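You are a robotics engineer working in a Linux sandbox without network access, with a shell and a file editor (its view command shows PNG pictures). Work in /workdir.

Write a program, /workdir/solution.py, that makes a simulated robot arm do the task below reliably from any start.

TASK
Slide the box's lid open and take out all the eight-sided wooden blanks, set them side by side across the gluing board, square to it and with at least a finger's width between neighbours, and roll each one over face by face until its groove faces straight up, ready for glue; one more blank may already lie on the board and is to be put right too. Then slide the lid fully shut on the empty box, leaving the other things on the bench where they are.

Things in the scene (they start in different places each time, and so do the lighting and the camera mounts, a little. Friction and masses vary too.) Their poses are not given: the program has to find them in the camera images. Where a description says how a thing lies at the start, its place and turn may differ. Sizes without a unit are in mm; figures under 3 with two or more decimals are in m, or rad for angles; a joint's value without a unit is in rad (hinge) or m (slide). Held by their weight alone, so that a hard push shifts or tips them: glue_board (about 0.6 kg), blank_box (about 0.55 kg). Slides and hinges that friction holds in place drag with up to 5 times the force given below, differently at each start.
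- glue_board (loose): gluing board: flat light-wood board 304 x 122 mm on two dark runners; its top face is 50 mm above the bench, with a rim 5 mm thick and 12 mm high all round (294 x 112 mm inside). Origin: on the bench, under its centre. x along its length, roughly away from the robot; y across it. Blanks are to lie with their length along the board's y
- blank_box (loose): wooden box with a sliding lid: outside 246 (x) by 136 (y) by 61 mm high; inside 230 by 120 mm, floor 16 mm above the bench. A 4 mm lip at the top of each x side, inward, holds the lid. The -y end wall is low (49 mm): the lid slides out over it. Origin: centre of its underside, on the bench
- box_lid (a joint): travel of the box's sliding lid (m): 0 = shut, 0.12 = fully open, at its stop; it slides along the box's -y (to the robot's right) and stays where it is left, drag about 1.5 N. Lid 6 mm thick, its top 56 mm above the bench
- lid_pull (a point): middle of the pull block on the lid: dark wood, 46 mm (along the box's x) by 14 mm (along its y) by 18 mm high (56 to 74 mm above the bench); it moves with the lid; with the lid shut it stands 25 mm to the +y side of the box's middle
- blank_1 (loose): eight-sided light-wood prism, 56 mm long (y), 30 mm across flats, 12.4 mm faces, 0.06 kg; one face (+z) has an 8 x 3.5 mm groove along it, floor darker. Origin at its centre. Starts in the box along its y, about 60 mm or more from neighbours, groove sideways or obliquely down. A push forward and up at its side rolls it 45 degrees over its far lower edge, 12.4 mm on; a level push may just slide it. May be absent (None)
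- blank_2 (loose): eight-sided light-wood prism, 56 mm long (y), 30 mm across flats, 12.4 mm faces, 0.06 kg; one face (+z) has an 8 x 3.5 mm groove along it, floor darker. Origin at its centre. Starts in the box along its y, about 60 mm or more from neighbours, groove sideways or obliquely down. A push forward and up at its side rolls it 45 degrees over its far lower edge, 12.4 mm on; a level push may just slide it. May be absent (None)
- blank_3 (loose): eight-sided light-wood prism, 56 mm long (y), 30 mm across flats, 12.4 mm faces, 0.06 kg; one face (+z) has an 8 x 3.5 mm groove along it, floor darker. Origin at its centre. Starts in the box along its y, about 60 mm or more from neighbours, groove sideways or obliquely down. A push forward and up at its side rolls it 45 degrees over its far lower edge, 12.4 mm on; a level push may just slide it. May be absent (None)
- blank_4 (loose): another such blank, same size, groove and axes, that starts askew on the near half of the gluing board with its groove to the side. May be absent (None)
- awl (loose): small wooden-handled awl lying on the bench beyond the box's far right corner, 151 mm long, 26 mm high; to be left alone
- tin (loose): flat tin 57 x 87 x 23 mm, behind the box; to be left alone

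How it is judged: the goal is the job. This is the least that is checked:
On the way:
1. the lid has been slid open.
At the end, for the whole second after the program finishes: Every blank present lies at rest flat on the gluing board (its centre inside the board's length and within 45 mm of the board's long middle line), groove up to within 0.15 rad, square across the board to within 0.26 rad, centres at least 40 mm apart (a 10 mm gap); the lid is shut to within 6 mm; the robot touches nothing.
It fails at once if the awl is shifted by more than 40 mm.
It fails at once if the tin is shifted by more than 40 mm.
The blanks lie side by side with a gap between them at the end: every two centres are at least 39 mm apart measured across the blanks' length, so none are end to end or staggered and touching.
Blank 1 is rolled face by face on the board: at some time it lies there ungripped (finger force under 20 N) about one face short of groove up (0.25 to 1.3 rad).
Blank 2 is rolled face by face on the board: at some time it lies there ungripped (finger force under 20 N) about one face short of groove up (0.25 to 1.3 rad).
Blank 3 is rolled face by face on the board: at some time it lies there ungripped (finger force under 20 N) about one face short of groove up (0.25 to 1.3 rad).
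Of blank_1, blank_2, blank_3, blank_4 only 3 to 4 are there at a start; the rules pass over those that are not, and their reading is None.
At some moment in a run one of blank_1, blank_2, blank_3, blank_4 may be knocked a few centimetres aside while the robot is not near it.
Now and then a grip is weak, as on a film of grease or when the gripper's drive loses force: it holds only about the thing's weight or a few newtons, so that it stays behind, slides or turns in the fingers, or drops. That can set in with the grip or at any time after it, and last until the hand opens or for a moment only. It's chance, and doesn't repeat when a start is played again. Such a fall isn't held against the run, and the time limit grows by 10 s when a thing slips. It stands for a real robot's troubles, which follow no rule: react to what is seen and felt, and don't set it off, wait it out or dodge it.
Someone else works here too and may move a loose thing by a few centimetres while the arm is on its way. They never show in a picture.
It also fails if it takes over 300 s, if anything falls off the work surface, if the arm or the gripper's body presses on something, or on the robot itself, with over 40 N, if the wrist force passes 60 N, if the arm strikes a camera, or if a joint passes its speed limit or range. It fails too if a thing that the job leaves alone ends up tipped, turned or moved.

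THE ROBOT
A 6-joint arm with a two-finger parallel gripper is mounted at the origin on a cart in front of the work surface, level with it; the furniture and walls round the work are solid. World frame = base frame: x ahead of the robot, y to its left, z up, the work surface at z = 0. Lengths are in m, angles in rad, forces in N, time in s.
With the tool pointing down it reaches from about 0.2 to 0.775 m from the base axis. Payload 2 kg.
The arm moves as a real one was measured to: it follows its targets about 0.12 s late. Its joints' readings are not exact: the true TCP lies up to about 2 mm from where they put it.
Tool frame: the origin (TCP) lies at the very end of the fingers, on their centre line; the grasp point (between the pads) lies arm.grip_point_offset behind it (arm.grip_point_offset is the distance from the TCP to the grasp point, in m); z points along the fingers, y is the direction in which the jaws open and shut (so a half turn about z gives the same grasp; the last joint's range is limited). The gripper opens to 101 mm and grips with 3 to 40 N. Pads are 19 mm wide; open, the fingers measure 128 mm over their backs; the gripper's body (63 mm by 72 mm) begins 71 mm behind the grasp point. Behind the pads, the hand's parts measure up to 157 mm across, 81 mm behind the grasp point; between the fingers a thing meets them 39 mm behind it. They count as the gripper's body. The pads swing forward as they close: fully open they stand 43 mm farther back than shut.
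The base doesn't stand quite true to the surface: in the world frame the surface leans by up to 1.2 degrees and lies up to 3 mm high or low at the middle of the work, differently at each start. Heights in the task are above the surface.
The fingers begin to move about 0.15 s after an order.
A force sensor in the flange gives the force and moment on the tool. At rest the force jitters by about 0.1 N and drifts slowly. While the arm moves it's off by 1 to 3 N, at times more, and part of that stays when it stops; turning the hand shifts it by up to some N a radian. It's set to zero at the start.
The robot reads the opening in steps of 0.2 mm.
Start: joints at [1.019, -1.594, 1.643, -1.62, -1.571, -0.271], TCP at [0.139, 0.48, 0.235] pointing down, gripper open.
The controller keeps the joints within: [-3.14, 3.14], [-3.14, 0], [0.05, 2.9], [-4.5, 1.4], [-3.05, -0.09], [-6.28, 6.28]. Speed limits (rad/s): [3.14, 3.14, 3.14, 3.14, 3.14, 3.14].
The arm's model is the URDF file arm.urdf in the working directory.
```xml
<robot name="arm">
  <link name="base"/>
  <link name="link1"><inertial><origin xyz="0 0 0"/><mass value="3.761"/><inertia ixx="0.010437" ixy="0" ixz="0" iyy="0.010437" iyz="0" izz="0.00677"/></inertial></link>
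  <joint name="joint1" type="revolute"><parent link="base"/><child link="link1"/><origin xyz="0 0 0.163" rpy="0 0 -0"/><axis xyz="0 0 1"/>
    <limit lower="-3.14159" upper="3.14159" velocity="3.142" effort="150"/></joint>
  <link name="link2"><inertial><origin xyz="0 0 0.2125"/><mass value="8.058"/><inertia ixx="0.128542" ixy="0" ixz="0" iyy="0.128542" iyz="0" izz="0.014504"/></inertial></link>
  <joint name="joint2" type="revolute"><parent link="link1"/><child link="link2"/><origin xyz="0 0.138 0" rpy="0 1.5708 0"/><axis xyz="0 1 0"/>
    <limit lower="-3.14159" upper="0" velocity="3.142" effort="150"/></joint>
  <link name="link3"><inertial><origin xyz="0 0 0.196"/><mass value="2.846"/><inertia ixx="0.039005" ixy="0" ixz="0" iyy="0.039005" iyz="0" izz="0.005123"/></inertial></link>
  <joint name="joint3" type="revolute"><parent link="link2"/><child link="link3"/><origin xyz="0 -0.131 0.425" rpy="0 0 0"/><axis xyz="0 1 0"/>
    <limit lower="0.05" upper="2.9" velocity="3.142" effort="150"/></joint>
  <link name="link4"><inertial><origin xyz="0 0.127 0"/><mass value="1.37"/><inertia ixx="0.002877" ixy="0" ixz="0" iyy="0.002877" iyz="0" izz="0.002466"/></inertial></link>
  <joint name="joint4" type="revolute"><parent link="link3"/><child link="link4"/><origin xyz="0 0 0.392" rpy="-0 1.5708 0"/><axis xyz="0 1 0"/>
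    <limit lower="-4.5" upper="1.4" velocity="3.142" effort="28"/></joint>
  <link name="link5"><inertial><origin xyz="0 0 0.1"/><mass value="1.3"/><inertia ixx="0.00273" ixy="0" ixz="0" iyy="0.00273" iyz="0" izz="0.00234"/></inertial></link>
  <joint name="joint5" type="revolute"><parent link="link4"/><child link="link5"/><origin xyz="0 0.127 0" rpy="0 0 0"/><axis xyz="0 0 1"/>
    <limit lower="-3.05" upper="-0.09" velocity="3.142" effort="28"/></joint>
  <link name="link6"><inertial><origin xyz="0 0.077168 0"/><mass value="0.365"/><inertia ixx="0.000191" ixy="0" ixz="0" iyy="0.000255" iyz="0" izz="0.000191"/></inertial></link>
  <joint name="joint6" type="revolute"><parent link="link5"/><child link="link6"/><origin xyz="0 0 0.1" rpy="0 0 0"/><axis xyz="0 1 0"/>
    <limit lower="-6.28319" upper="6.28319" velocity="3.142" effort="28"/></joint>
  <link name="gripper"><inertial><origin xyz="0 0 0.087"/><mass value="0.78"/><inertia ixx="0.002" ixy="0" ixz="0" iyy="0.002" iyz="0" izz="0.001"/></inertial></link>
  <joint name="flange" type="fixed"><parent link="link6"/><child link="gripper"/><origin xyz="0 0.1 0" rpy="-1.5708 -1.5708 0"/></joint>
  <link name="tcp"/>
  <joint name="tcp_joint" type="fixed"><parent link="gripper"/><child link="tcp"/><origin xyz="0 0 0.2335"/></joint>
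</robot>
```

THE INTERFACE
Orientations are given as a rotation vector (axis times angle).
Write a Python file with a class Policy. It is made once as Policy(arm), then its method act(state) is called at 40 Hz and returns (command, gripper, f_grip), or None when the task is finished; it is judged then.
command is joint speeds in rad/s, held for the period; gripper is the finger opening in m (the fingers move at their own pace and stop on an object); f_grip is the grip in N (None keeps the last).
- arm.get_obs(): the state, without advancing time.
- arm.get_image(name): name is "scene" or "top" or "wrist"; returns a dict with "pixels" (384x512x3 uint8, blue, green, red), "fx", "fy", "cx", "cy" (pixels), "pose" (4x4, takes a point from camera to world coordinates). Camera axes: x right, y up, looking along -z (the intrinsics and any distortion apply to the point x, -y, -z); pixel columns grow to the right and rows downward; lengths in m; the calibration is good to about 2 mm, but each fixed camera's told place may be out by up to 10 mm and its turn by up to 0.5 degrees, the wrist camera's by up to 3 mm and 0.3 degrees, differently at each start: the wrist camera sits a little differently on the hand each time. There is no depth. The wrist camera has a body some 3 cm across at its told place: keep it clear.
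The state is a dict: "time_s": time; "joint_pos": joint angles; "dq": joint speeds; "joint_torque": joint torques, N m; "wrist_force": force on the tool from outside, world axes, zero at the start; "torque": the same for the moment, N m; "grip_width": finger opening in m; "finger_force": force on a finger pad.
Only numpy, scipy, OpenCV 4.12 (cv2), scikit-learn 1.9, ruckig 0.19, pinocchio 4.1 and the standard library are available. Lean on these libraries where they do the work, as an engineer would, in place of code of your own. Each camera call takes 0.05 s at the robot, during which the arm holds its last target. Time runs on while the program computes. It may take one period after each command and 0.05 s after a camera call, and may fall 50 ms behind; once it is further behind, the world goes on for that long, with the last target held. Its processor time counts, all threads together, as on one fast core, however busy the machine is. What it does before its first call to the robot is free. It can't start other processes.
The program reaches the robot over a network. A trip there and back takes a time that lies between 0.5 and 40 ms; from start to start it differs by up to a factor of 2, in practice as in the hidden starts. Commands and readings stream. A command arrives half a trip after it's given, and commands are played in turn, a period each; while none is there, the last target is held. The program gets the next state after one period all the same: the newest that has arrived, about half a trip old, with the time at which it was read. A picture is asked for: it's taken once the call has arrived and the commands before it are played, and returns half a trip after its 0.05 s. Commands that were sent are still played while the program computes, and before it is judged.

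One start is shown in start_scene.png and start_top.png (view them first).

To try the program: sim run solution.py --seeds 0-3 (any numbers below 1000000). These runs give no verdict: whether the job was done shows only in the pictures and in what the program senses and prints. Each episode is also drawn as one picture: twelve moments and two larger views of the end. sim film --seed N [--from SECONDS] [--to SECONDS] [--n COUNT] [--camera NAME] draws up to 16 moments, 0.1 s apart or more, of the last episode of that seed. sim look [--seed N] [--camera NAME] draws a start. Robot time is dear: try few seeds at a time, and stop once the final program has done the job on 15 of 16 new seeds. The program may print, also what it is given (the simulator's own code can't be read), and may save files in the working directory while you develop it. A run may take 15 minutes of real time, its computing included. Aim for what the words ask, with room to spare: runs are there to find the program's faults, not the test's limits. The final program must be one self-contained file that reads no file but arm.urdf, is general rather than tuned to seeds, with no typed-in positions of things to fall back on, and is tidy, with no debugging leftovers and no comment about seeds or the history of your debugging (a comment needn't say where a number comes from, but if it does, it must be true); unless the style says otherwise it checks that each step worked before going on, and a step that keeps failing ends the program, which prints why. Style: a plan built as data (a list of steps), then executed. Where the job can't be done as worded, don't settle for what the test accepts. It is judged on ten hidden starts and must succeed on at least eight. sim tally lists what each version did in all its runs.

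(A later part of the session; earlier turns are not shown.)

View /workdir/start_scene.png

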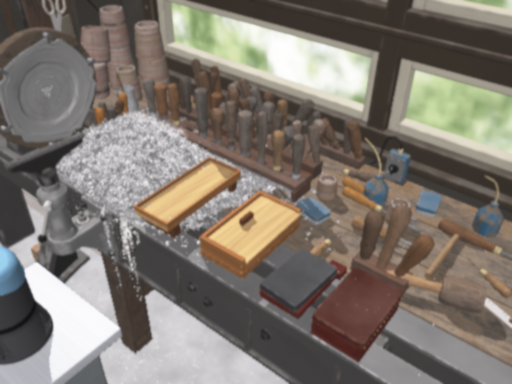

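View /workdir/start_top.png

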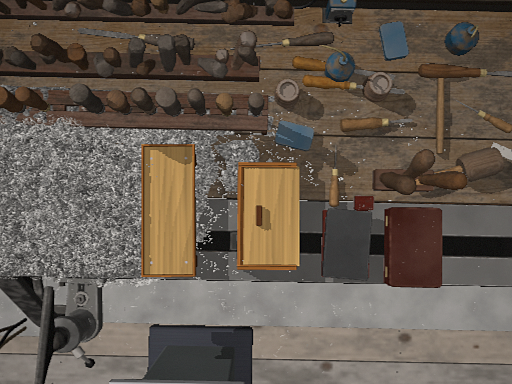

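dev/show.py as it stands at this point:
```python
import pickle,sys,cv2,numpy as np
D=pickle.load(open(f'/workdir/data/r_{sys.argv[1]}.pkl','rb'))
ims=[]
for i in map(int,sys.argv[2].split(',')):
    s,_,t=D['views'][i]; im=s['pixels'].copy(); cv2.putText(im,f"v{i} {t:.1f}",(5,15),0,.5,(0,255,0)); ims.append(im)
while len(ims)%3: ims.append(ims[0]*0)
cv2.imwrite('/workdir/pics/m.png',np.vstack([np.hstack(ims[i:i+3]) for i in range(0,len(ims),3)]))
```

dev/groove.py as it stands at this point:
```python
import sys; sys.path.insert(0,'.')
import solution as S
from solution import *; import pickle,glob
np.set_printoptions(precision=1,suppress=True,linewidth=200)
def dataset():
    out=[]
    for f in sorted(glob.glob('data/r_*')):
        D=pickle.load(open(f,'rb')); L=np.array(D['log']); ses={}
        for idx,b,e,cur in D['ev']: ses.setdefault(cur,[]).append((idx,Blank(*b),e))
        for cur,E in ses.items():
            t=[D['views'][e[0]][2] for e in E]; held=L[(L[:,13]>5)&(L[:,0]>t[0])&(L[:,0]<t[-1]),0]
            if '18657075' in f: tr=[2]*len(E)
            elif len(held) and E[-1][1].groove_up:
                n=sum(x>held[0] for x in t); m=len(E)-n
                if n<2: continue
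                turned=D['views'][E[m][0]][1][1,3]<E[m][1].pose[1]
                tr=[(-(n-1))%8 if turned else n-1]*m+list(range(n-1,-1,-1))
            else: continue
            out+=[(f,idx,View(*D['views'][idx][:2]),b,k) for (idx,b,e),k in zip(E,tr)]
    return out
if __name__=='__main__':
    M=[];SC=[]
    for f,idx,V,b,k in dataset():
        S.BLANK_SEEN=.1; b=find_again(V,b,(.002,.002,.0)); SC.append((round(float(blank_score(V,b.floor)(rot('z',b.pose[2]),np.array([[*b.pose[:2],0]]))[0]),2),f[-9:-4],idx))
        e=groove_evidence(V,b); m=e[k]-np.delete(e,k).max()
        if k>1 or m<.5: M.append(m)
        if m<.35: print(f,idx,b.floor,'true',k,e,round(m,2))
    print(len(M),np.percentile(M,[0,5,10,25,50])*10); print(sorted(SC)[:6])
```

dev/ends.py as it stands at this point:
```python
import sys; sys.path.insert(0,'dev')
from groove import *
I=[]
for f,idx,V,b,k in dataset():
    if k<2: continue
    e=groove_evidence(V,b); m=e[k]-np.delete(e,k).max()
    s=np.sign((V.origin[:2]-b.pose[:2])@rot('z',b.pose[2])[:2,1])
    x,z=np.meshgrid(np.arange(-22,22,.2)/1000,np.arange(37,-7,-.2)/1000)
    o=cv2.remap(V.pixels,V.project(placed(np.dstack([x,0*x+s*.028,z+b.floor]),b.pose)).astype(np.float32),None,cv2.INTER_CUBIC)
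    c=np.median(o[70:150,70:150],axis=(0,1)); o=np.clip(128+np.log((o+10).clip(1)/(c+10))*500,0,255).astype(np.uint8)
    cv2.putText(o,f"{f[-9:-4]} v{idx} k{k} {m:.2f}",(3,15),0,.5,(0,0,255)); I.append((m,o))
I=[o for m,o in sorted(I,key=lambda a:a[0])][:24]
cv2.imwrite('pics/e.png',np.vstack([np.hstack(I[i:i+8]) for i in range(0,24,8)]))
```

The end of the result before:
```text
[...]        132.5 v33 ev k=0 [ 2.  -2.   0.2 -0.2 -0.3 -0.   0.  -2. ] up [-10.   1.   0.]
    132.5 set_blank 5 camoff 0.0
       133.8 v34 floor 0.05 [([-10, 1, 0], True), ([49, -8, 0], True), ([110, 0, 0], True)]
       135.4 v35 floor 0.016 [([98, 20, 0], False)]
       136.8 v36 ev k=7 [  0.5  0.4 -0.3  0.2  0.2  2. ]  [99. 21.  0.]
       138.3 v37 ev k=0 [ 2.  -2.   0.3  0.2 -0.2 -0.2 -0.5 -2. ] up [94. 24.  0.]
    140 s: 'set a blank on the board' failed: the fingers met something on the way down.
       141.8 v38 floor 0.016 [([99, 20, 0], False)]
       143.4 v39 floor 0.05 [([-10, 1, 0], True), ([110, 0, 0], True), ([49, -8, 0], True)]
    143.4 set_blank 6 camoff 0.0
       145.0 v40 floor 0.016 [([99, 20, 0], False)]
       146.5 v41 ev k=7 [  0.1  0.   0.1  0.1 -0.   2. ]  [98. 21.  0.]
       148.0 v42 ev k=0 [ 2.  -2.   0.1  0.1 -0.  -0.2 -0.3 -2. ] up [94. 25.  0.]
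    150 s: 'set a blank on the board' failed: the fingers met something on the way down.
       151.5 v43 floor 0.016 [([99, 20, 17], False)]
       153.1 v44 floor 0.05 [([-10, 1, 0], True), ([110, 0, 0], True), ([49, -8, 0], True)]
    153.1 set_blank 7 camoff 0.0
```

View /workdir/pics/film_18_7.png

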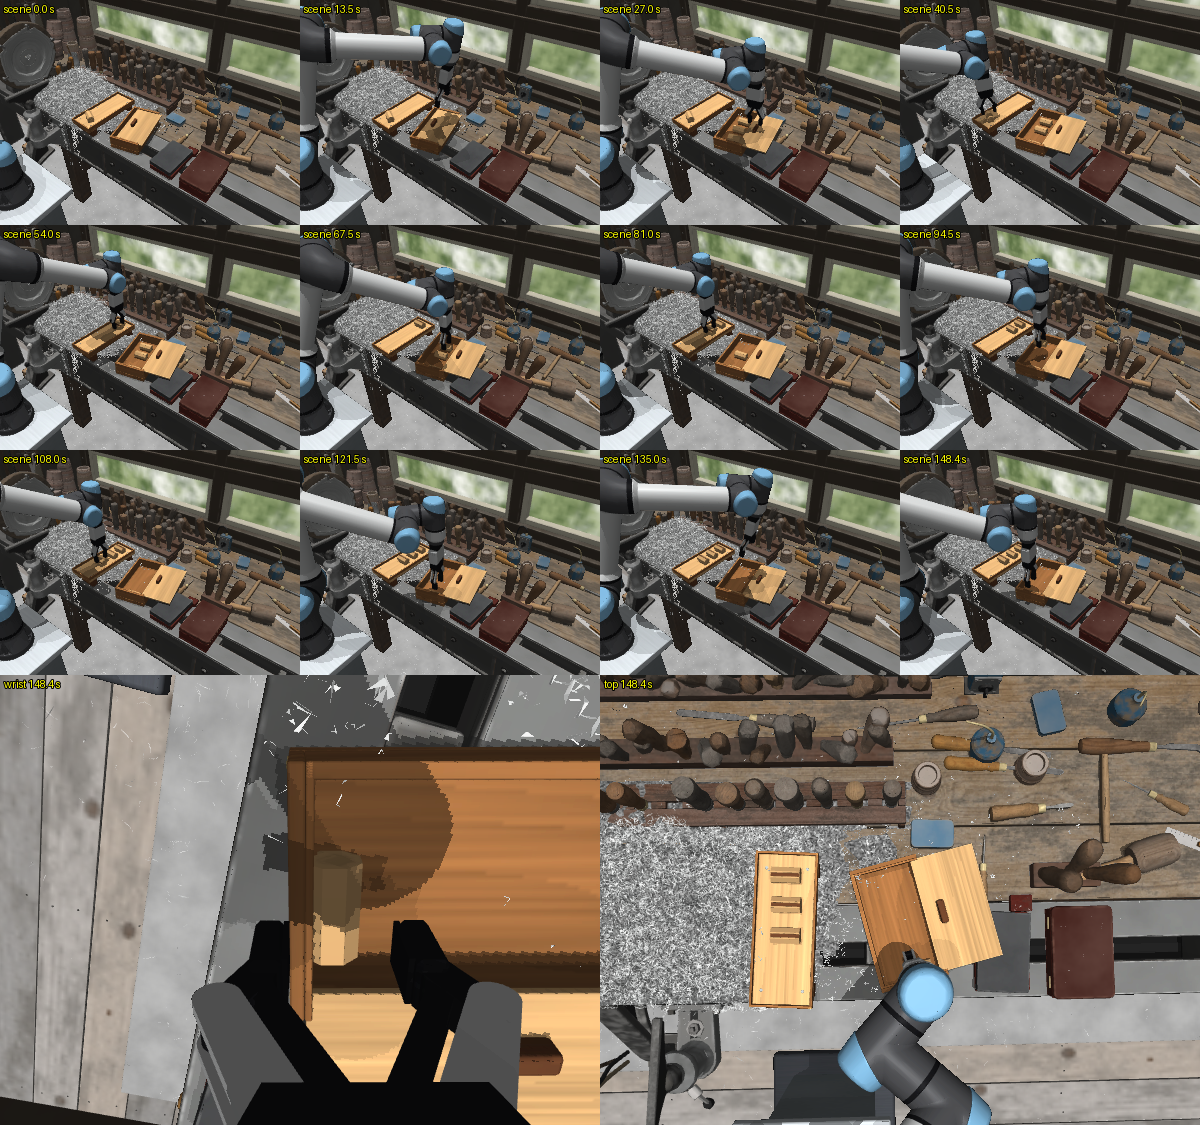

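```bash
cd /workdir; cat > dev/lg.py <<'E'
import pickle,sys,numpy as np
np.set_printoptions(precision=4,suppress=True,linewidth=200)
L=np.array(pickle.load(open(f'data/r_{sys.argv[1]}.pkl','rb'))['log'])
print(L[(L[:,0]>float(sys.argv[2]))&(L[:,0]<float(sys.argv[3]))][::int(sys.argv[4])][:,[0,1,2,3,4,8,9,10,11,12,13]])
E
python3 dev/lg.py 20145601 21.5 27 10; python3 dev/lg.py 20145601 32 35 8; echo; python3 dev/lg.py 20709878 55 58.5 6; echo; python3 dev/lg.py 20871102 60 70 10
python3 - <<'E'
import pickle,cv2,numpy as np
ims=[]
for f,ids in (('20145600',(22,24,42)),('20709878',(15,20,27,28,29,30)),('20871102',(14,15,16))):
    D=pickle.load(open(f'data/r_{f}.pkl','rb'))
    for i in ids:
        im=D['views'][i][0]['pixels'].copy(); cv2.putText(im,f"{f} v{i}",(5,15),0,.5,(0,255,0)); ims.append(im)
cv2.imwrite('/workdir/pics/m.png',np.vstack([np.hstack(ims[i:i+3]) for i in range(0,len(ims),3)]))
E
```

View /workdir/pics/m.png

```text
[[21.525   0.5366 -0.1503  0.0618  0.241   0.0645 -0.0864 -3.1949  0.1798  0.036   0.    ]
 [21.775   0.5366 -0.1503  0.058   0.241   0.0595  0.0417 -3.176  -0.1872  0.036   0.    ]
 [22.025   0.5366 -0.1503  0.058   0.241   0.058  -0.067  -2.7002  0.3685  0.036   0.    ]
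 [22.275   0.5366 -0.1503  0.058   0.241   0.058   0.0709 -2.9198  0.0261  0.036   0.    ]
 [22.525   0.5366 -0.1503  0.058   0.241   0.058  -0.9021  0.7067  2.0292  0.0152  1.0231]
 [22.775   0.5366 -0.1503  0.0566  0.241   0.0582 -3.8451 -0.4924 16.2334  0.0122 36.4047]
 [23.025   0.537  -0.1522  0.0559  0.241   0.058  -6.5101 -0.0032 26.4835  0.0122 37.7936]
 [23.275   0.5394 -0.1619  0.0555  0.241   0.0579 -2.3433  3.739  29.1133  0.0122 38.1252]
 [23.525   0.5418 -0.1716  0.0553  0.241   0.0578 -2.4835  4.2929 31.1953  0.0122 38.4711]
 [23.775   0.5442 -0.1813  0.0552  0.241   0.0578 -2.3467  4.3585 32.6934  0.0122 38.5962]
 [24.025   0.5466 -0.191   0.0551  0.241   0.0578 -3.4535  3.6528 33.2177  0.0122 38.6615]
 [24.275   0.549  -0.2008  0.0551  0.241   0.0578 -1.8176  4.6283 33.8476  0.0122 38.6745]
 [24.525   0.5514 -0.2105  0.055   0.241   0.0578 -2.0584  3.5567 33.2121  0.0122 38.6441]
 [24.775   0.5538 -0.2202  0.055   0.241   0.0578 -1.9476  4.6724 33.4805  0.0122 38.6458]
 [25.025   0.5561 -0.2299  0.0549  0.241   0.0578 -1.8044  3.918  32.8361  0.0122 38.6374]
 [25.275   0.5585 -0.2396  0.0549  0.241   0.0578 -1.2457  4.3962 33.1855  0.0122 38.6547]
 [25.525   0.5609 -0.2493  0.0548  0.241   0.0577 -0.3464  4.2847 32.7677  0.0122 38.5545]
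 [25.775   0.5616 -0.2522  0.0549  0.241   0.0575  0.651   4.0382 29.6196  0.0122 38.4071]
 [26.025   0.5616 -0.2522  0.0575  0.241   0.0581  1.3047  1.2434 14.6706  0.0122 36.271 ]
 [26.275   0.5616 -0.2522  0.0575  0.241   0.0576 -0.5864 -2.8229 -0.3689  0.0204  0.    ]
 [26.525   0.5616 -0.2522  0.0706  0.241   0.059   0.463  -3.0735 -1.5391  0.03    0.    ]
 [26.775   0.5616 -0.2522  0.09    0.241   0.0846 -0.5008 -2.7593  0.7926  0.03    0.    ]]
[[32.0083  0.5622 -0.2531  0.058   0.239   0.06   -0.7764 -3.1666  0.2454  0.036   0.    ]
 [32.2083  0.5622 -0.2531  0.058   0.239   0.0581  0.0536 -2.595   0.6866  0.036   0.    ]
 [32.4083  0.5622 -0.2531  0.058   0.239   0.058  -0.2277 -2.9351  0.3281  0.036   0.    ]
 [32.6083  0.5622 -0.2531  0.058   0.239   0.058  -0.2048 -2.7468  0.5201  0.036   0.    ]
 [32.8083  0.5622 -0.2531  0.0579  0.239   0.0581 -2.1516 -0.6297 11.5761  0.0128 24.6573]
 [33.0083  0.5622 -0.2531  0.0567  0.239   0.0582 -3.9355 -0.806  12.8436  0.0122 36.4077]
 [33.2083  0.5622 -0.2531  0.0559  0.239   0.0579 -5.7261 -0.7613 21.7124  0.0122 37.5812]
 [33.4083  0.5627 -0.2551  0.0554  0.239   0.0578 -6.4033 -0.8705 26.9806  0.0122 38.3086]
 [33.6083  0.5646 -0.2628  0.055   0.239   0.0576 -2.7489  3.0821 27.5313  0.0122 38.6498]
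 [33.8083  0.566  -0.2687  0.0549  0.239   0.0573 -2.5332  3.0136 27.6298  0.0122 38.831 ]
 [34.0083  0.566  -0.2687  0.0552  0.239   0.057  -1.7327  3.1265 25.3262  0.0122 39.1051]
 [34.2083  0.566  -0.2687  0.0575  0.239   0.0579  0.1076  0.3076 10.5144  0.0122 36.2362]
 [34.4083  0.566  -0.2687  0.0575  0.239   0.0577 -0.168  -2.7108 -0.3113  0.0174  0.    ]
 [34.6083  0.566  -0.2687  0.0614  0.239   0.0576  0.0517 -2.782  -0.2586  0.03    0.    ]
 [34.8083  0.566  -0.2687  0.0866  0.239   0.0701 -1.0674 -3.5911 -0.8567  0.03    0.    ]]

[[55.0167  0.5767 -0.2141  0.0592 -0.0268  0.0699  3.2449  0.9035  1.5057  0.068   0.    ]
 [55.1667  0.5764 -0.2136  0.0566 -0.032   0.0592  1.4808  0.8824 -0.2857  0.068   0.    ]
 [55.3167  0.5764 -0.2136  0.0566 -0.032   0.0567  2.0484  1.4793  0.2615  0.068   0.    ]
 [55.4667  0.5764 -0.2136  0.0559 -0.032   0.0566  2.0256  1.5215  0.409   0.068   0.    ]
 [55.6167  0.5764 -0.2136  0.0529 -0.032   0.0554  2.0373  1.3158  1.0666  0.068   0.    ]
 [55.7667  0.5764 -0.2136  0.0499 -0.032   0.0526  1.2782  1.3439  0.5943  0.068   0.    ]
 [55.9167  0.5764 -0.2136  0.0469 -0.032   0.0496  1.8387  1.2393  0.5601  0.068   0.    ]
 [56.0667  0.5764 -0.2136  0.0439 -0.032   0.0466  2.5208  1.8578  1.0756  0.068   0.    ]
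 [56.2167  0.5764 -0.2136  0.0409 -0.032   0.0436  2.7198  1.8298  0.7328  0.068   0.    ]
 [56.3667  0.5764 -0.2136  0.0379 -0.032   0.0406  2.4093  1.6343 -0.0845  0.068   0.    ]
 [56.5167  0.5764 -0.2136  0.0349 -0.032   0.0376  1.8203  1.1086  0.7299  0.068   0.    ]
 [56.6667  0.5764 -0.2136  0.0319 -0.032   0.0346  2.2087  1.2191  0.5083  0.068   0.    ]
 [56.8167  0.5764 -0.2136  0.0289 -0.032   0.0316  2.1338  2.0256  0.3981  0.068   0.    ]
 [56.9667  0.5764 -0.2136  0.0259 -0.032   0.0286  2.0601  1.4652  0.2091  0.068   0.    ]
 [57.1167  0.5764 -0.2136  0.0229 -0.032   0.0256  2.5124  1.3803  0.8471  0.068   0.    ]
 [57.2667  0.5764 -0.2136  0.0204 -0.032   0.0226  2.1501  1.606   0.4946  0.068   0.    ]
 [57.4167  0.5764 -0.2136  0.0204 -0.032   0.0206  2.4292  1.4546  0.0082  0.068   0.    ]
 [57.5667  0.5764 -0.2136  0.0204 -0.032   0.0204  2.2677  1.4732  0.3425  0.068   0.    ]
 [57.7167  0.5764 -0.2136  0.0204 -0.032   0.0204  1.919   1.8358  0.8284  0.0566  0.4735]
 [57.8667  0.5764 -0.2136  0.0269 -0.032   0.0209  1.9259  1.9228 -0.8788  0.0552 32.1327]
 [58.0167  0.5764 -0.2136  0.0485 -0.032   0.03    1.7337  1.8835 -1.361   0.0558  4.6467]
 [58.1667  0.5764 -0.2136  0.071  -0.032   0.051   1.6845  2.3439 -1.385   0.039   0.    ]
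 [58.3167  0.5764 -0.2136  0.0911 -0.032   0.0734  2.7507  0.6436 -1.1246  0.0094  0.    ]
 [58.4667  0.5764 -0.2136  0.0944 -0.0319  0.0908  2.57    0.8826  0.272  -0.      0.    ]]

[[60.0167  0.5563 -0.2164  0.0513  1.5638  0.054  -0.0433 -0.6109  1.3692  0.042   0.    ]
 [60.2667  0.5563 -0.2164  0.0463  1.5638  0.049   0.6759  0.3227  0.5993  0.042   0.    ]
 [60.5167  0.5563 -0.2164  0.0413  1.5638  0.044   0.2454  0.4056  0.9569  0.042   0.    ]
 [60.7667  0.5563 -0.2164  0.0363  1.5638  0.039   0.4448  0.1267  0.2436  0.042   0.    ]
 [61.0167  0.5563 -0.2164  0.0313  1.5638  0.034   1.0945 -0.2008  0.5105  0.042   0.    ]
 [61.2667  0.5563 -0.2164  0.0263  1.5638  0.029   0.0091 -0.1812  0.4968  0.042   0.    ]
 [61.5167  0.5563 -0.2164  0.0213  1.5638  0.024   0.4503 -0.1243  0.9241  0.042   0.    ]
 [61.7667  0.5563 -0.2164  0.019   1.5638  0.0194 -0.0577  0.2952  0.8914  0.042   0.    ]
 [62.0167  0.5563 -0.2164  0.019   1.5638  0.019   0.1394 -0.2393  0.8355  0.042   0.    ]
 [62.2667  0.5563 -0.2164  0.0255  1.5638  0.0194  0.062  -0.1686 -0.0849  0.029  26.9661]
 [62.5167  0.5563 -0.2164  0.0621  1.5638  0.0422 -0.7532 -0.1125 -1.3762  0.029  26.9769]
 [62.7667  0.5563 -0.2164  0.0924  1.5638  0.0791  0.7682  0.736  -0.2875  0.029  26.9763]
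 [63.0167  0.557  -0.2065  0.093   1.5638  0.0928 -0.3753 -1.0454 -0.3235  0.029  26.9766]
 [63.2667  0.5624 -0.133   0.093   1.5638  0.0928 -0.2936 -2.6391 -2.4127  0.0284 33.8278]
 [63.5167  0.5689 -0.0458  0.093   1.5638  0.093  -0.5168  0.9005 -0.7859  0.0284 33.828 ]
 [63.7667  0.5706 -0.0235  0.093   1.5638  0.093   0.214   0.874  -0.5841  0.0284 33.8286]
 [64.0167  0.5706 -0.0235  0.093   1.4519  0.0929  0.0147 -0.3224 -0.5827  0.0284 33.8292]
 [64.2667  0.5706 -0.0235  0.093   1.0171  0.0929 -0.0205 -0.4155  0.6602  0.0284 33.8417]
 [64.5167  0.5706 -0.0235  0.093   0.5171  0.0929 -2.3578  1.1113 -0.137   0.0284 33.8637]
 [64.7667  0.5706 -0.0235  0.093   0.0171  0.0929 -3.1371  0.7787  0.0513  0.0284 33.8735]
 [65.0167  0.5706 -0.0235  0.093  -0.4829  0.0929 -2.3184  2.37    0.0449  0.0284 33.8773]
 [65.2667  0.5706 -0.0235  0.093  -0.9829  0.0929 -2.2517  3.3793 -1.5213  0.0284 33.8778]
 [65.5167  0.5706 -0.0235  0.093  -1.4625  0.0929 -2.0581  2.1013  0.0897  0.0284 33.8776]
 [65.7667  0.5706 -0.0235  0.093  -1.6641  0.0929 -0.2271  4.4401 -0.1315  0.0284 33.8774]
 [66.0167  0.5706 -0.0235  0.093  -1.6668  0.0929  0.4099  4.1454 -0.0745  0.0284 33.8774]
 [66.2667  0.5706 -0.0235  0.0903 -1.6668  0.0925  0.0752  4.3114  0.2876  0.0284 33.8777]
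 [66.5167  0.5706 -0.0235  0.0853 -1.6668  0.0879 -0.0799  4.2482 -0.0008  0.0284 33.8775]
 [66.7667  0.5706 -0.0235  0.0803 -1.6668  0.0829 -0.1114  4.3221 -0.1276  0.0284 33.8779]
 [67.0167  0.5706 -0.0235  0.0753 -1.6668  0.0779  0.0614  4.9274  0.1867  0.0284 33.8779]
 [67.2667  0.5706 -0.0235  0.0703 -1.6668  0.0729  0.2977  4.7116  0.5021  0.0284 33.8775]
 [67.5167  0.5706 -0.0235  0.0653 -1.6668  0.0679 -0.4964  4.2808 -0.0633  0.0284 33.8776]
 [67.7667  0.5706 -0.0235  0.0603 -1.6668  0.0629 -0.0657  3.6278  0.4972  0.0284 33.8774]
 [68.0167  0.5706 -0.0235  0.0621 -1.6668  0.0618  0.4398  3.9992  1.1672  0.0284 33.9456]
 [68.2667  0.5706 -0.0235  0.0879 -1.6668  0.0713  0.1578  3.7834 -0.4842  0.0284 33.8674]
 [68.5167  0.5704 -0.0255  0.093  -1.6668  0.0922 -0.2876  4.2195 -0.0946  0.0284 33.87  ]
 [68.7667  0.5665 -0.078   0.093  -1.6668  0.093  -0.1939  5.0543 -0.4625  0.0284 33.8687]
 [69.0167  0.5594 -0.1736  0.093  -1.6668  0.0929  0.2664  4.7183  0.1538  0.0284 33.8689]
 [69.2667  0.5563 -0.2158  0.093  -1.6668  0.0929  0.2337  2.7098 -0.7798  0.0284 33.8691]
 [69.5167  0.5563 -0.2164  0.093  -1.6235  0.0929  0.1208  4.3326 -0.0784  0.0284 33.8679]
 [69.7667  0.5563 -0.2164  0.093  -1.2699  0.0929  0.6408  3.8134 -1.3672  0.0284 33.8615]]
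```

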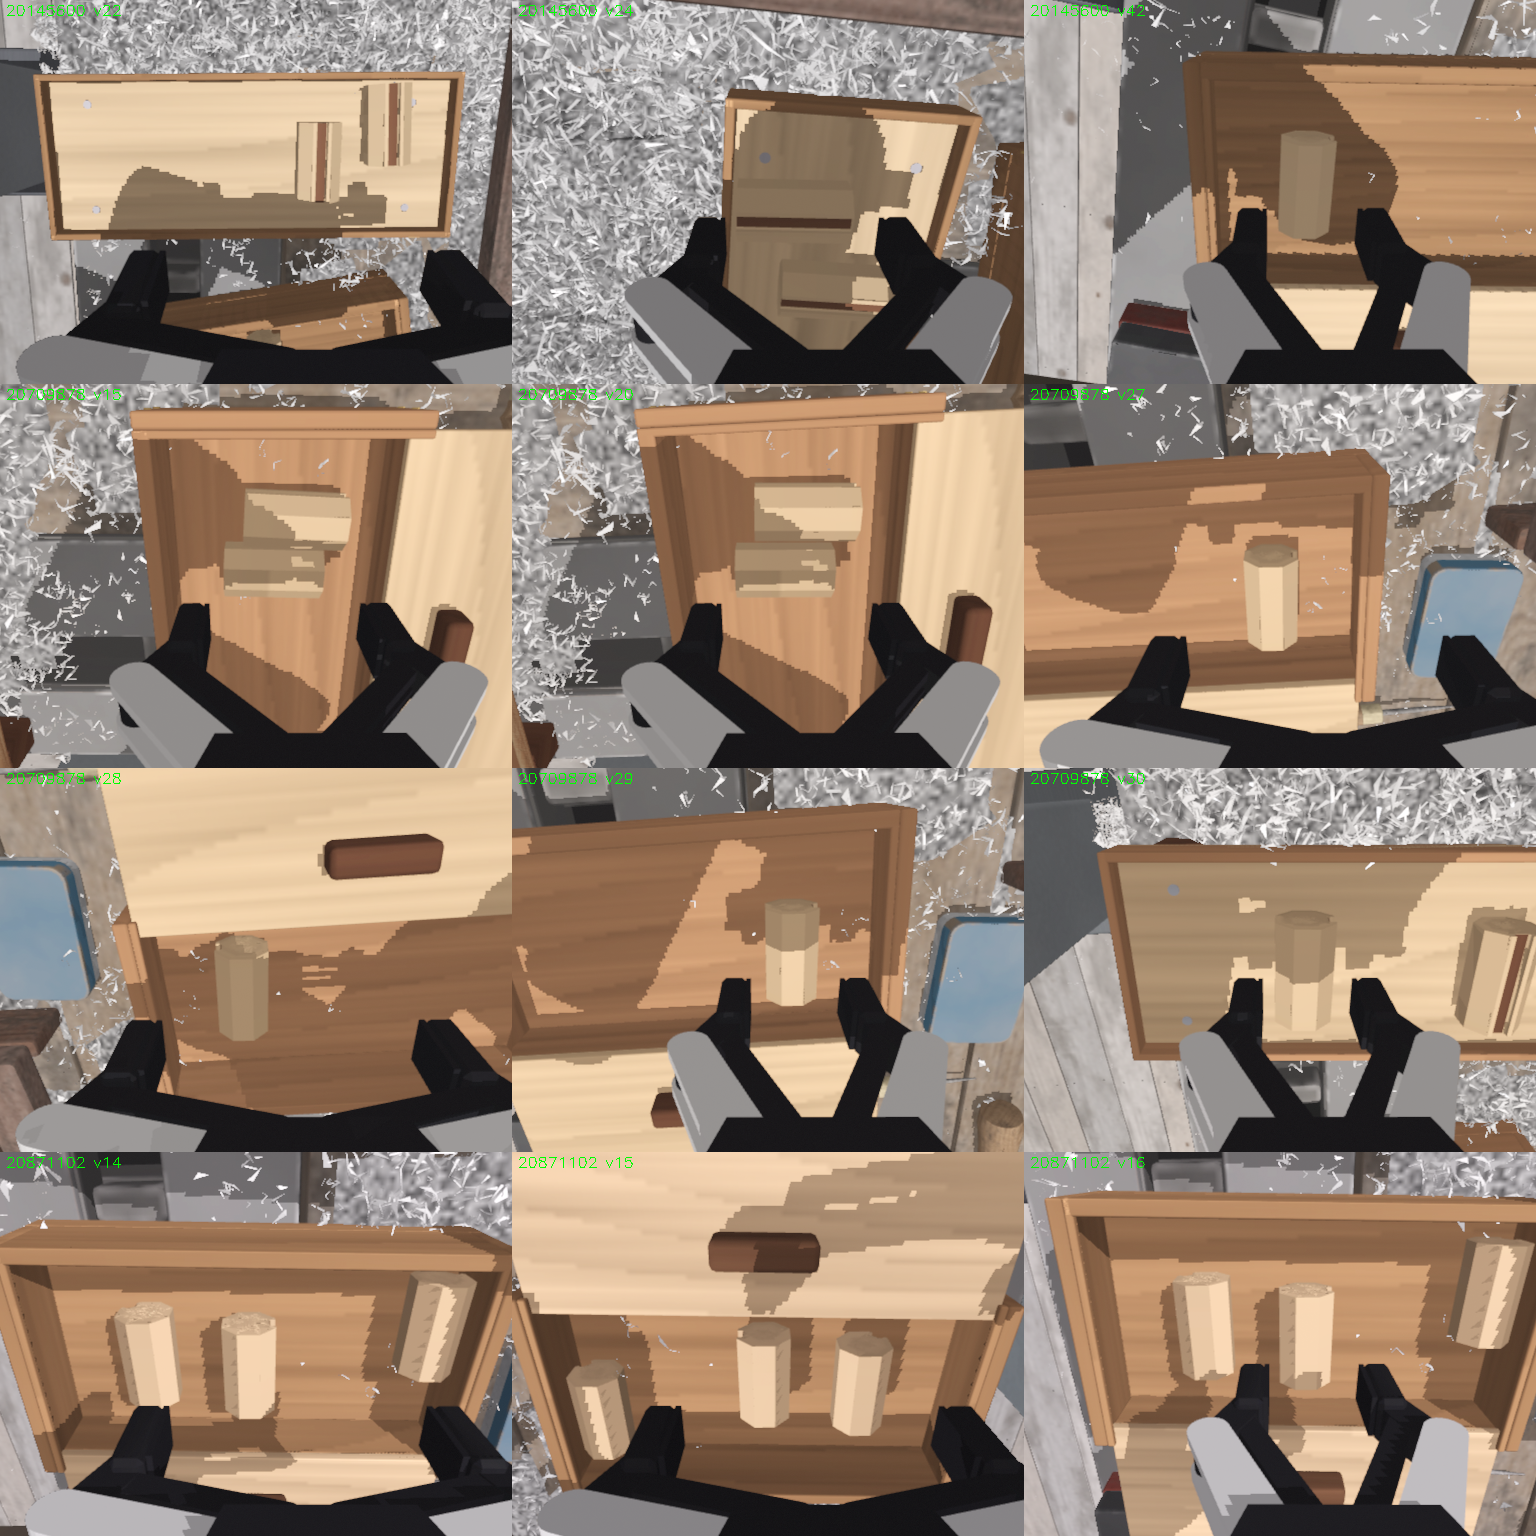

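```bash
cd /workdir; python3 - <<'E'
s=open('dev/groove.py').read()
s=s.replace("            elif len(held)","            elif '20709878' in f and cur==4: tr=[6,6,6,6,5,4,3]\n            elif len(held)")
s=s.replace("        S.BLANK_SEEN=.1;","        if abs((V.origin[:2]-b.pose[:2])@rot('z',b.pose[2])[:2,1])<.04: continue\n        S.BLANK_SEEN=.1;")
open('dev/groove.py','w').write(s)
s=open('dev/ends.py').read()
s=s.replace("    if k<2: continue","    if k<2 or abs((V.origin[:2]-b.pose[:2])@rot('z',b.pose[2])[:2,1])<.04: continue").replace("[:24]","[:32]").replace("0,24,8","0,32,8")
s=s.replace("    cv2.putText","    for j in range(8):\n        p=on_face(j,FACE/2,0); cv2.circle(o,(int(p[0]*5000+110),int(185-p[2]*5000)),2,(0,255,0),-1)\n    cv2.putText")
open('dev/ends.py','w').write(s)
E
python3 dev/groove.py; python3 dev/ends.py
```

View /workdir/pics/e.png

```text
data/r_18657075.pkl 8 0.05 true 2 [-2.  -2.   0.2  0.  -0.2 -0.   0.2 -2. ] 0.07
data/r_18657075.pkl 12 0.05 true 2 [-2.  -2.   0.3 -0.1 -0.2  0.1  0.1 -2. ] 0.17
data/r_18657095.pkl 23 0.016 true 6 [-2.  -2.  -0.1  0.5  0.5  0.1  0.8 -2. ] 0.26
data/r_20145600.pkl 8 0.05 true 2 [-2.  -2.   0.3  0.2 -0.2 -0.1  0.1 -2. ] 0.15
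data/r_20145600.pkl 9 0.05 true 2 [-2.  -2.   0.1 -0.1 -0.1  0.1 -0.3 -2. ] -0.01
data/r_20145600.pkl 10 0.05 true 2 [-2.  -2.   0.1  0.1 -0.1 -0.2 -0.  -2. ] -0.0
data/r_20145600.pkl 11 0.05 true 2 [-2.  -2.   0.  -0.2 -0.2 -0.1  0.2 -2. ] -0.2
data/r_20145600.pkl 19 0.05 true 2 [-2.  -2.  -0.  -0.  -0.2 -0.1  0.  -2. ] -0.04
data/r_20145600.pkl 34 0.05 true 3 [-2.  -2.   0.1  0.3 -0.1  0.1 -0.1 -2. ] 0.22
data/r_20145600.pkl 35 0.05 true 2 [-2.  -2.   0.4  0.2 -0.   0.4  0.  -2. ] 0.02
data/r_20145600.pkl 40 0.016 true 6 [-2.  -2.   0.4 -0.  -0.2 -0.1  0.  -2. ] -0.37
data/r_20145600.pkl 41 0.016 true 6 [-2.  -2.  -0.3  0.  -0.1 -0.   0.3 -2. ] 0.32
data/r_20145600.pkl 42 0.016 true 6 [-2.  -2.  -0.4  0.1  0.   0.   0.1 -2. ] 0.01
data/r_20145600.pkl 43 0.05 true 2 [-2.  -2.   0.5  0.3  0.   0.3 -0.1 -2. ] 0.23
data/r_20145601.pkl 12 0.05 true 2 [-2.  -2.   0.1  0.3 -0.1  0.3 -0.  -2. ] -0.22
data/r_20145601.pkl 17 0.016 true 6 [-2.  -2.   0.2 -0.1 -0.2 -0.1  0.4 -2. ] 0.16
data/r_20145601.pkl 18 0.016 true 6 [-2.  -2.  -0.   0.  -0.  -0.   0.3 -2. ] 0.28
data/r_20145601.pkl 19 0.016 true 6 [-2.  -2.  -0.1  0.1  0.1  0.3  0.7 -2. ] 0.35
data/r_20145857.pkl 9 0.05 true 2 [-2.  -2.   0.8  0.1 -0.   0.5 -0.3 -2. ] 0.27
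data/r_20145857.pkl 16 0.05 true 3 [-2.  -2.  -0.5  0.6 -0.   0.5  0.  -2. ] 0.12
data/r_20145857.pkl 17 0.05 true 2 [-2.  -2.   0.8  0.5  0.  -0.2 -0.3 -2. ] 0.3
data/r_20709878.pkl 27 0.016 true 6 [-2.  -2.  -0.1  0.5  0.2  0.5  0.1 -2. ] -0.38
data/r_20709878.pkl 28 0.016 true 6 [-2.  -2.   0.2  0.2 -0.1  0.   0.1 -2. ] -0.1
data/r_20709878.pkl 29 0.016 true 6 [-2.  -2.  -0.3  0.7  0.2  0.4  0.1 -2. ] -0.53
data/r_20709878.pkl 31 0.05 true 5 [-2.  -2.   0.2  0.1 -0.1  0.4 -0.5 -2. ] 0.21
data/r_20709878.pkl 33 0.05 true 3 [-2.  -2.   0.4  0.7 -0.3 -0.3 -0.3 -2. ] 0.35
data/r_20871102.pkl 20 0.016 true 6 [-2.  -2.  -0.3  0.6  0.4  0.4  0.2 -2. ] -0.44
data/r_20871102.pkl 22 0.016 true 6 [-2.  -2.  -0.2  0.3  0.2  0.4  0.6 -2. ] 0.18
141 [-5.3 -0.4  1.5  4.6  8.8]
[(0.62, '45656', 36), (0.64, '45600', 12), (0.64, '45656', 10), (0.64, '45656', 18), (0.64, '71102', 24), (0.65, '71102', 32)]
```

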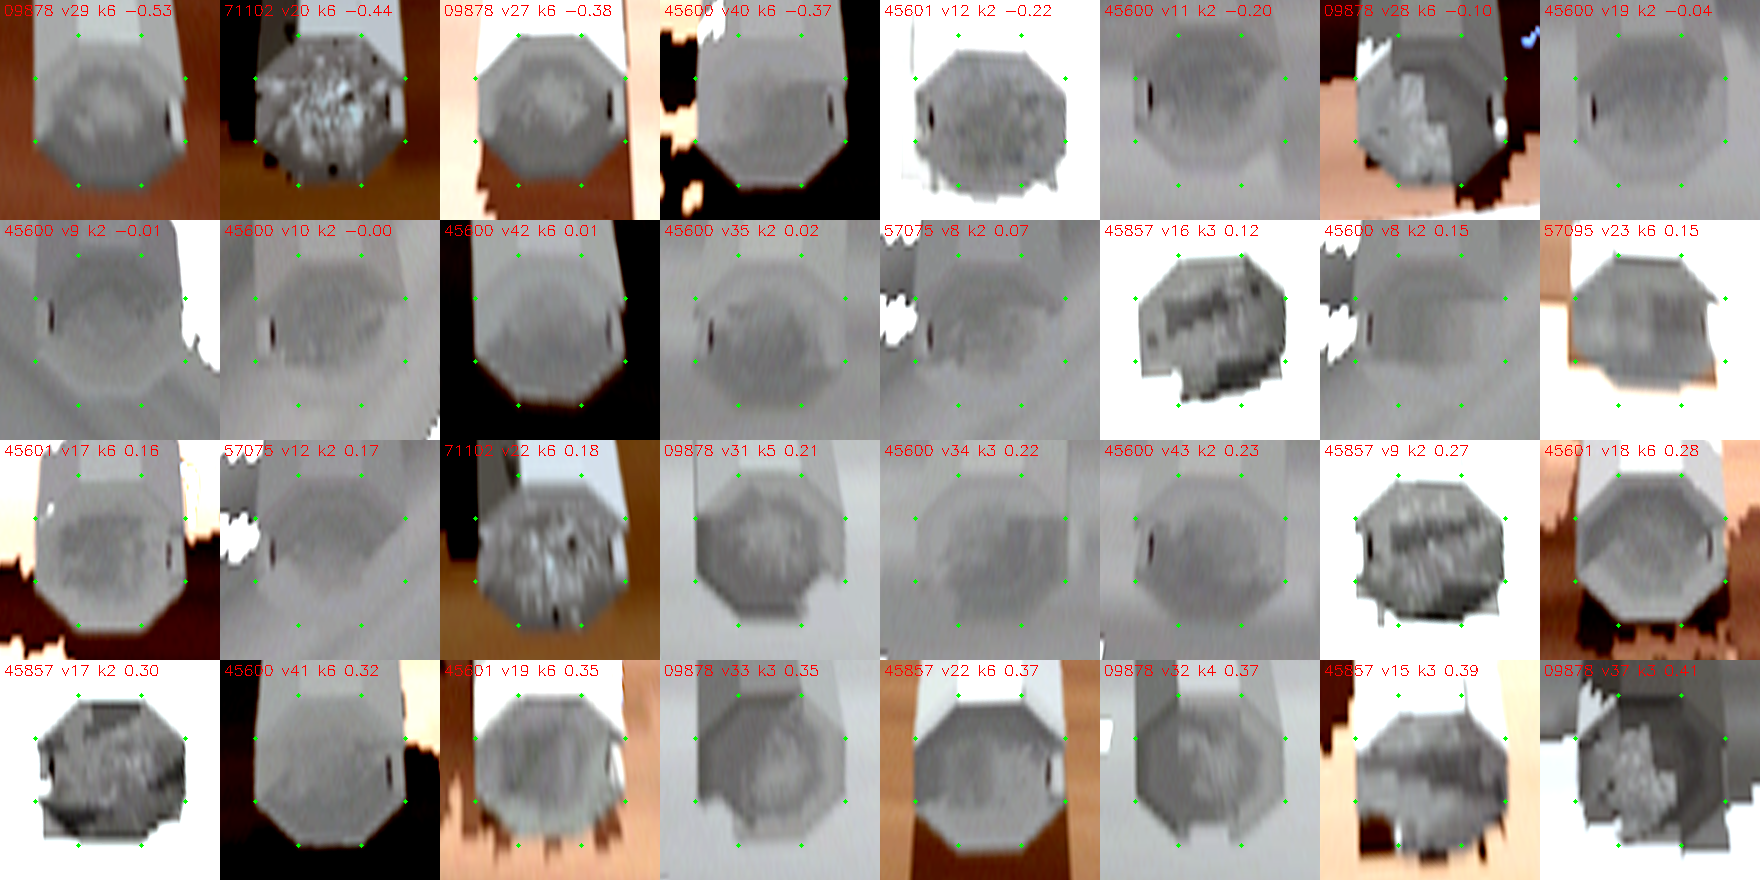

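```bash
cd /workdir; cat > dev/g2.py <<'E'
import sys; sys.path.insert(0,'dev')
from groove import *
DS=[d for d in dataset() if d[4]>1 and abs((d[2].origin[:2]-d[3].pose[:2])@rot('z',d[3].pose[2])[:2,1])>.04]
def parts(view,blank,ny=2e-3):
    near_end = np.sign((view.origin[:2] - blank.pose[:2]) @ rot("z", blank.pose[2])[:2, 1])
    rotation = rot("z", blank.pose[2]) @ np.diag([1, near_end, 1])
    nudges = np.stack(np.meshgrid(np.linspace(-1e-3, 1e-3, 9), np.linspace(-ny, ny, 21), [0.0]), axis=-1)
    shifts = placed(nudges.reshape(-1, 3), blank.pose) + [0, 0, blank.floor]
    plain, rim = (view.edge_match(view.thin_edges, points @ rotation.T, tangents @ rotation.T, shifts).reshape(len(shifts), 8, -1).mean(axis=2) for points, tangents in NOTCH_MODEL[:2])
    fit = plain.sum(axis=1).argmax()
    P=np.array([on_face(f,a,.028,d) for f in range(8) for d in np.arange(1,5.6,.25)/1000 for a in np.linspace(-.002,.002,5)])
    G=view.sample(view.log_colour,P@rotation.T,shifts[[fit]]).reshape(8,-1,5,3).mean((2,3))
    val=(np.minimum(G[:,:-8],G[:,8:])-G[:,4:-4]).max(1)
    colours = view.sample(view.log_colour, NOTCH_MODEL[2] @ rotation.T, shifts[[fit]]).reshape(8, -1, 3)
    o = colours - np.median(colours, axis=(0, 1)); o += 2 * (o - o.mean(axis=2, keepdims=True))
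    return (np.linalg.norm(o, axis=2) / 0.3).clip(max=1).mean(axis=1), rim[fit]-plain[fit], val
P=[parts(d[2],d[3],3e-3) for d in DS]; K=np.array([d[4] for d in DS]); Vv=np.array([p[2] for p in P])
np.set_printoptions(precision=3)
for k in (2,3,4,5,6): print(k,'val true',np.percentile(Vv[K==k,k],[0,5,25,50]),'false',np.percentile(Vv[K!=k,k],[50,90,97,100]))
def rep(name,E):
    M=np.array([e[d[4]]-np.delete(e[2:7],d[4]-2).max() for e,d in zip(E,DS)]); print(name,np.round(np.sort(M)[:12],2),np.round(np.percentile(M,[10,25,50]),2))
def sym(e):
    e=e-np.median(e); m=np.minimum(e,e[-np.arange(8)]).clip(min=0); m[4]=m[3]; return e-m
side=np.array([0,0,1,0,0,0,1,0])
rep('base',[p[0]+.7*p[1] for p in P]); rep('sym',[sym(p[0]+.7*p[1]) for p in P])
for sc,w in ((.04,.7),(.06,1),(.04,1)):
    rep(f'val {sc} {w}',[p[0]+.7*p[1]+w*side*(p[2]/sc).clip(0,1) for p in P]); rep('   sym',[sym(p[0]+.7*p[1]+w*side*(p[2]/sc).clip(0,1)) for p in P])
E
python3 dev/g2.py
```

```text
2 val true [-0.002  0.03   0.068  0.105] false [0.    0.007 0.011 0.019]
3 val true [-0.082 -0.069 -0.02  -0.004] false [0.002 0.009 0.02  0.034]
4 val true [-0.011 -0.011 -0.011 -0.011] false [-0.     0.011  0.021  0.027]
5 val true [-0.054 -0.05  -0.018 -0.009] false [0.001 0.008 0.016 0.027]
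6 val true [-0.007  0.026  0.057  0.08 ] false [-0.     0.007  0.011  0.034]
base [-0.56 -0.44 -0.42 -0.38 -0.14 -0.09 -0.04 -0.01 -0.    0.01  0.05  0.09] [0.13 0.44 0.84]
sym [-0.38 -0.21 -0.15 -0.14 -0.04 -0.01 -0.01 -0.    0.    0.04  0.05  0.09] [0.13 0.5  0.86]
val 0.04 0.7 [0.12 0.14 0.22 0.26 0.27 0.28 0.3  0.31 0.32 0.33 0.34 0.41] [0.42 0.73 1.17]
   sym [0.11 0.14 0.21 0.27 0.27 0.3  0.31 0.31 0.32 0.33 0.42 0.42] [0.44 0.72 1.14]
val 0.06 1 [0.12 0.22 0.27 0.31 0.31 0.33 0.35 0.41 0.42 0.42 0.43 0.44] [0.56 0.87 1.31]
   sym [0.11 0.17 0.21 0.27 0.27 0.31 0.31 0.32 0.33 0.42 0.42 0.44] [0.56 0.91 1.32]
val 0.04 1 [0.12 0.15 0.22 0.25 0.26 0.27 0.31 0.33 0.41 0.42 0.42 0.44] [0.56 0.88 1.31]
   sym [-0.1   0.11  0.21  0.24  0.25  0.27  0.27  0.31  0.33  0.36  0.42  0.42] [0.58 0.89 1.31]
```

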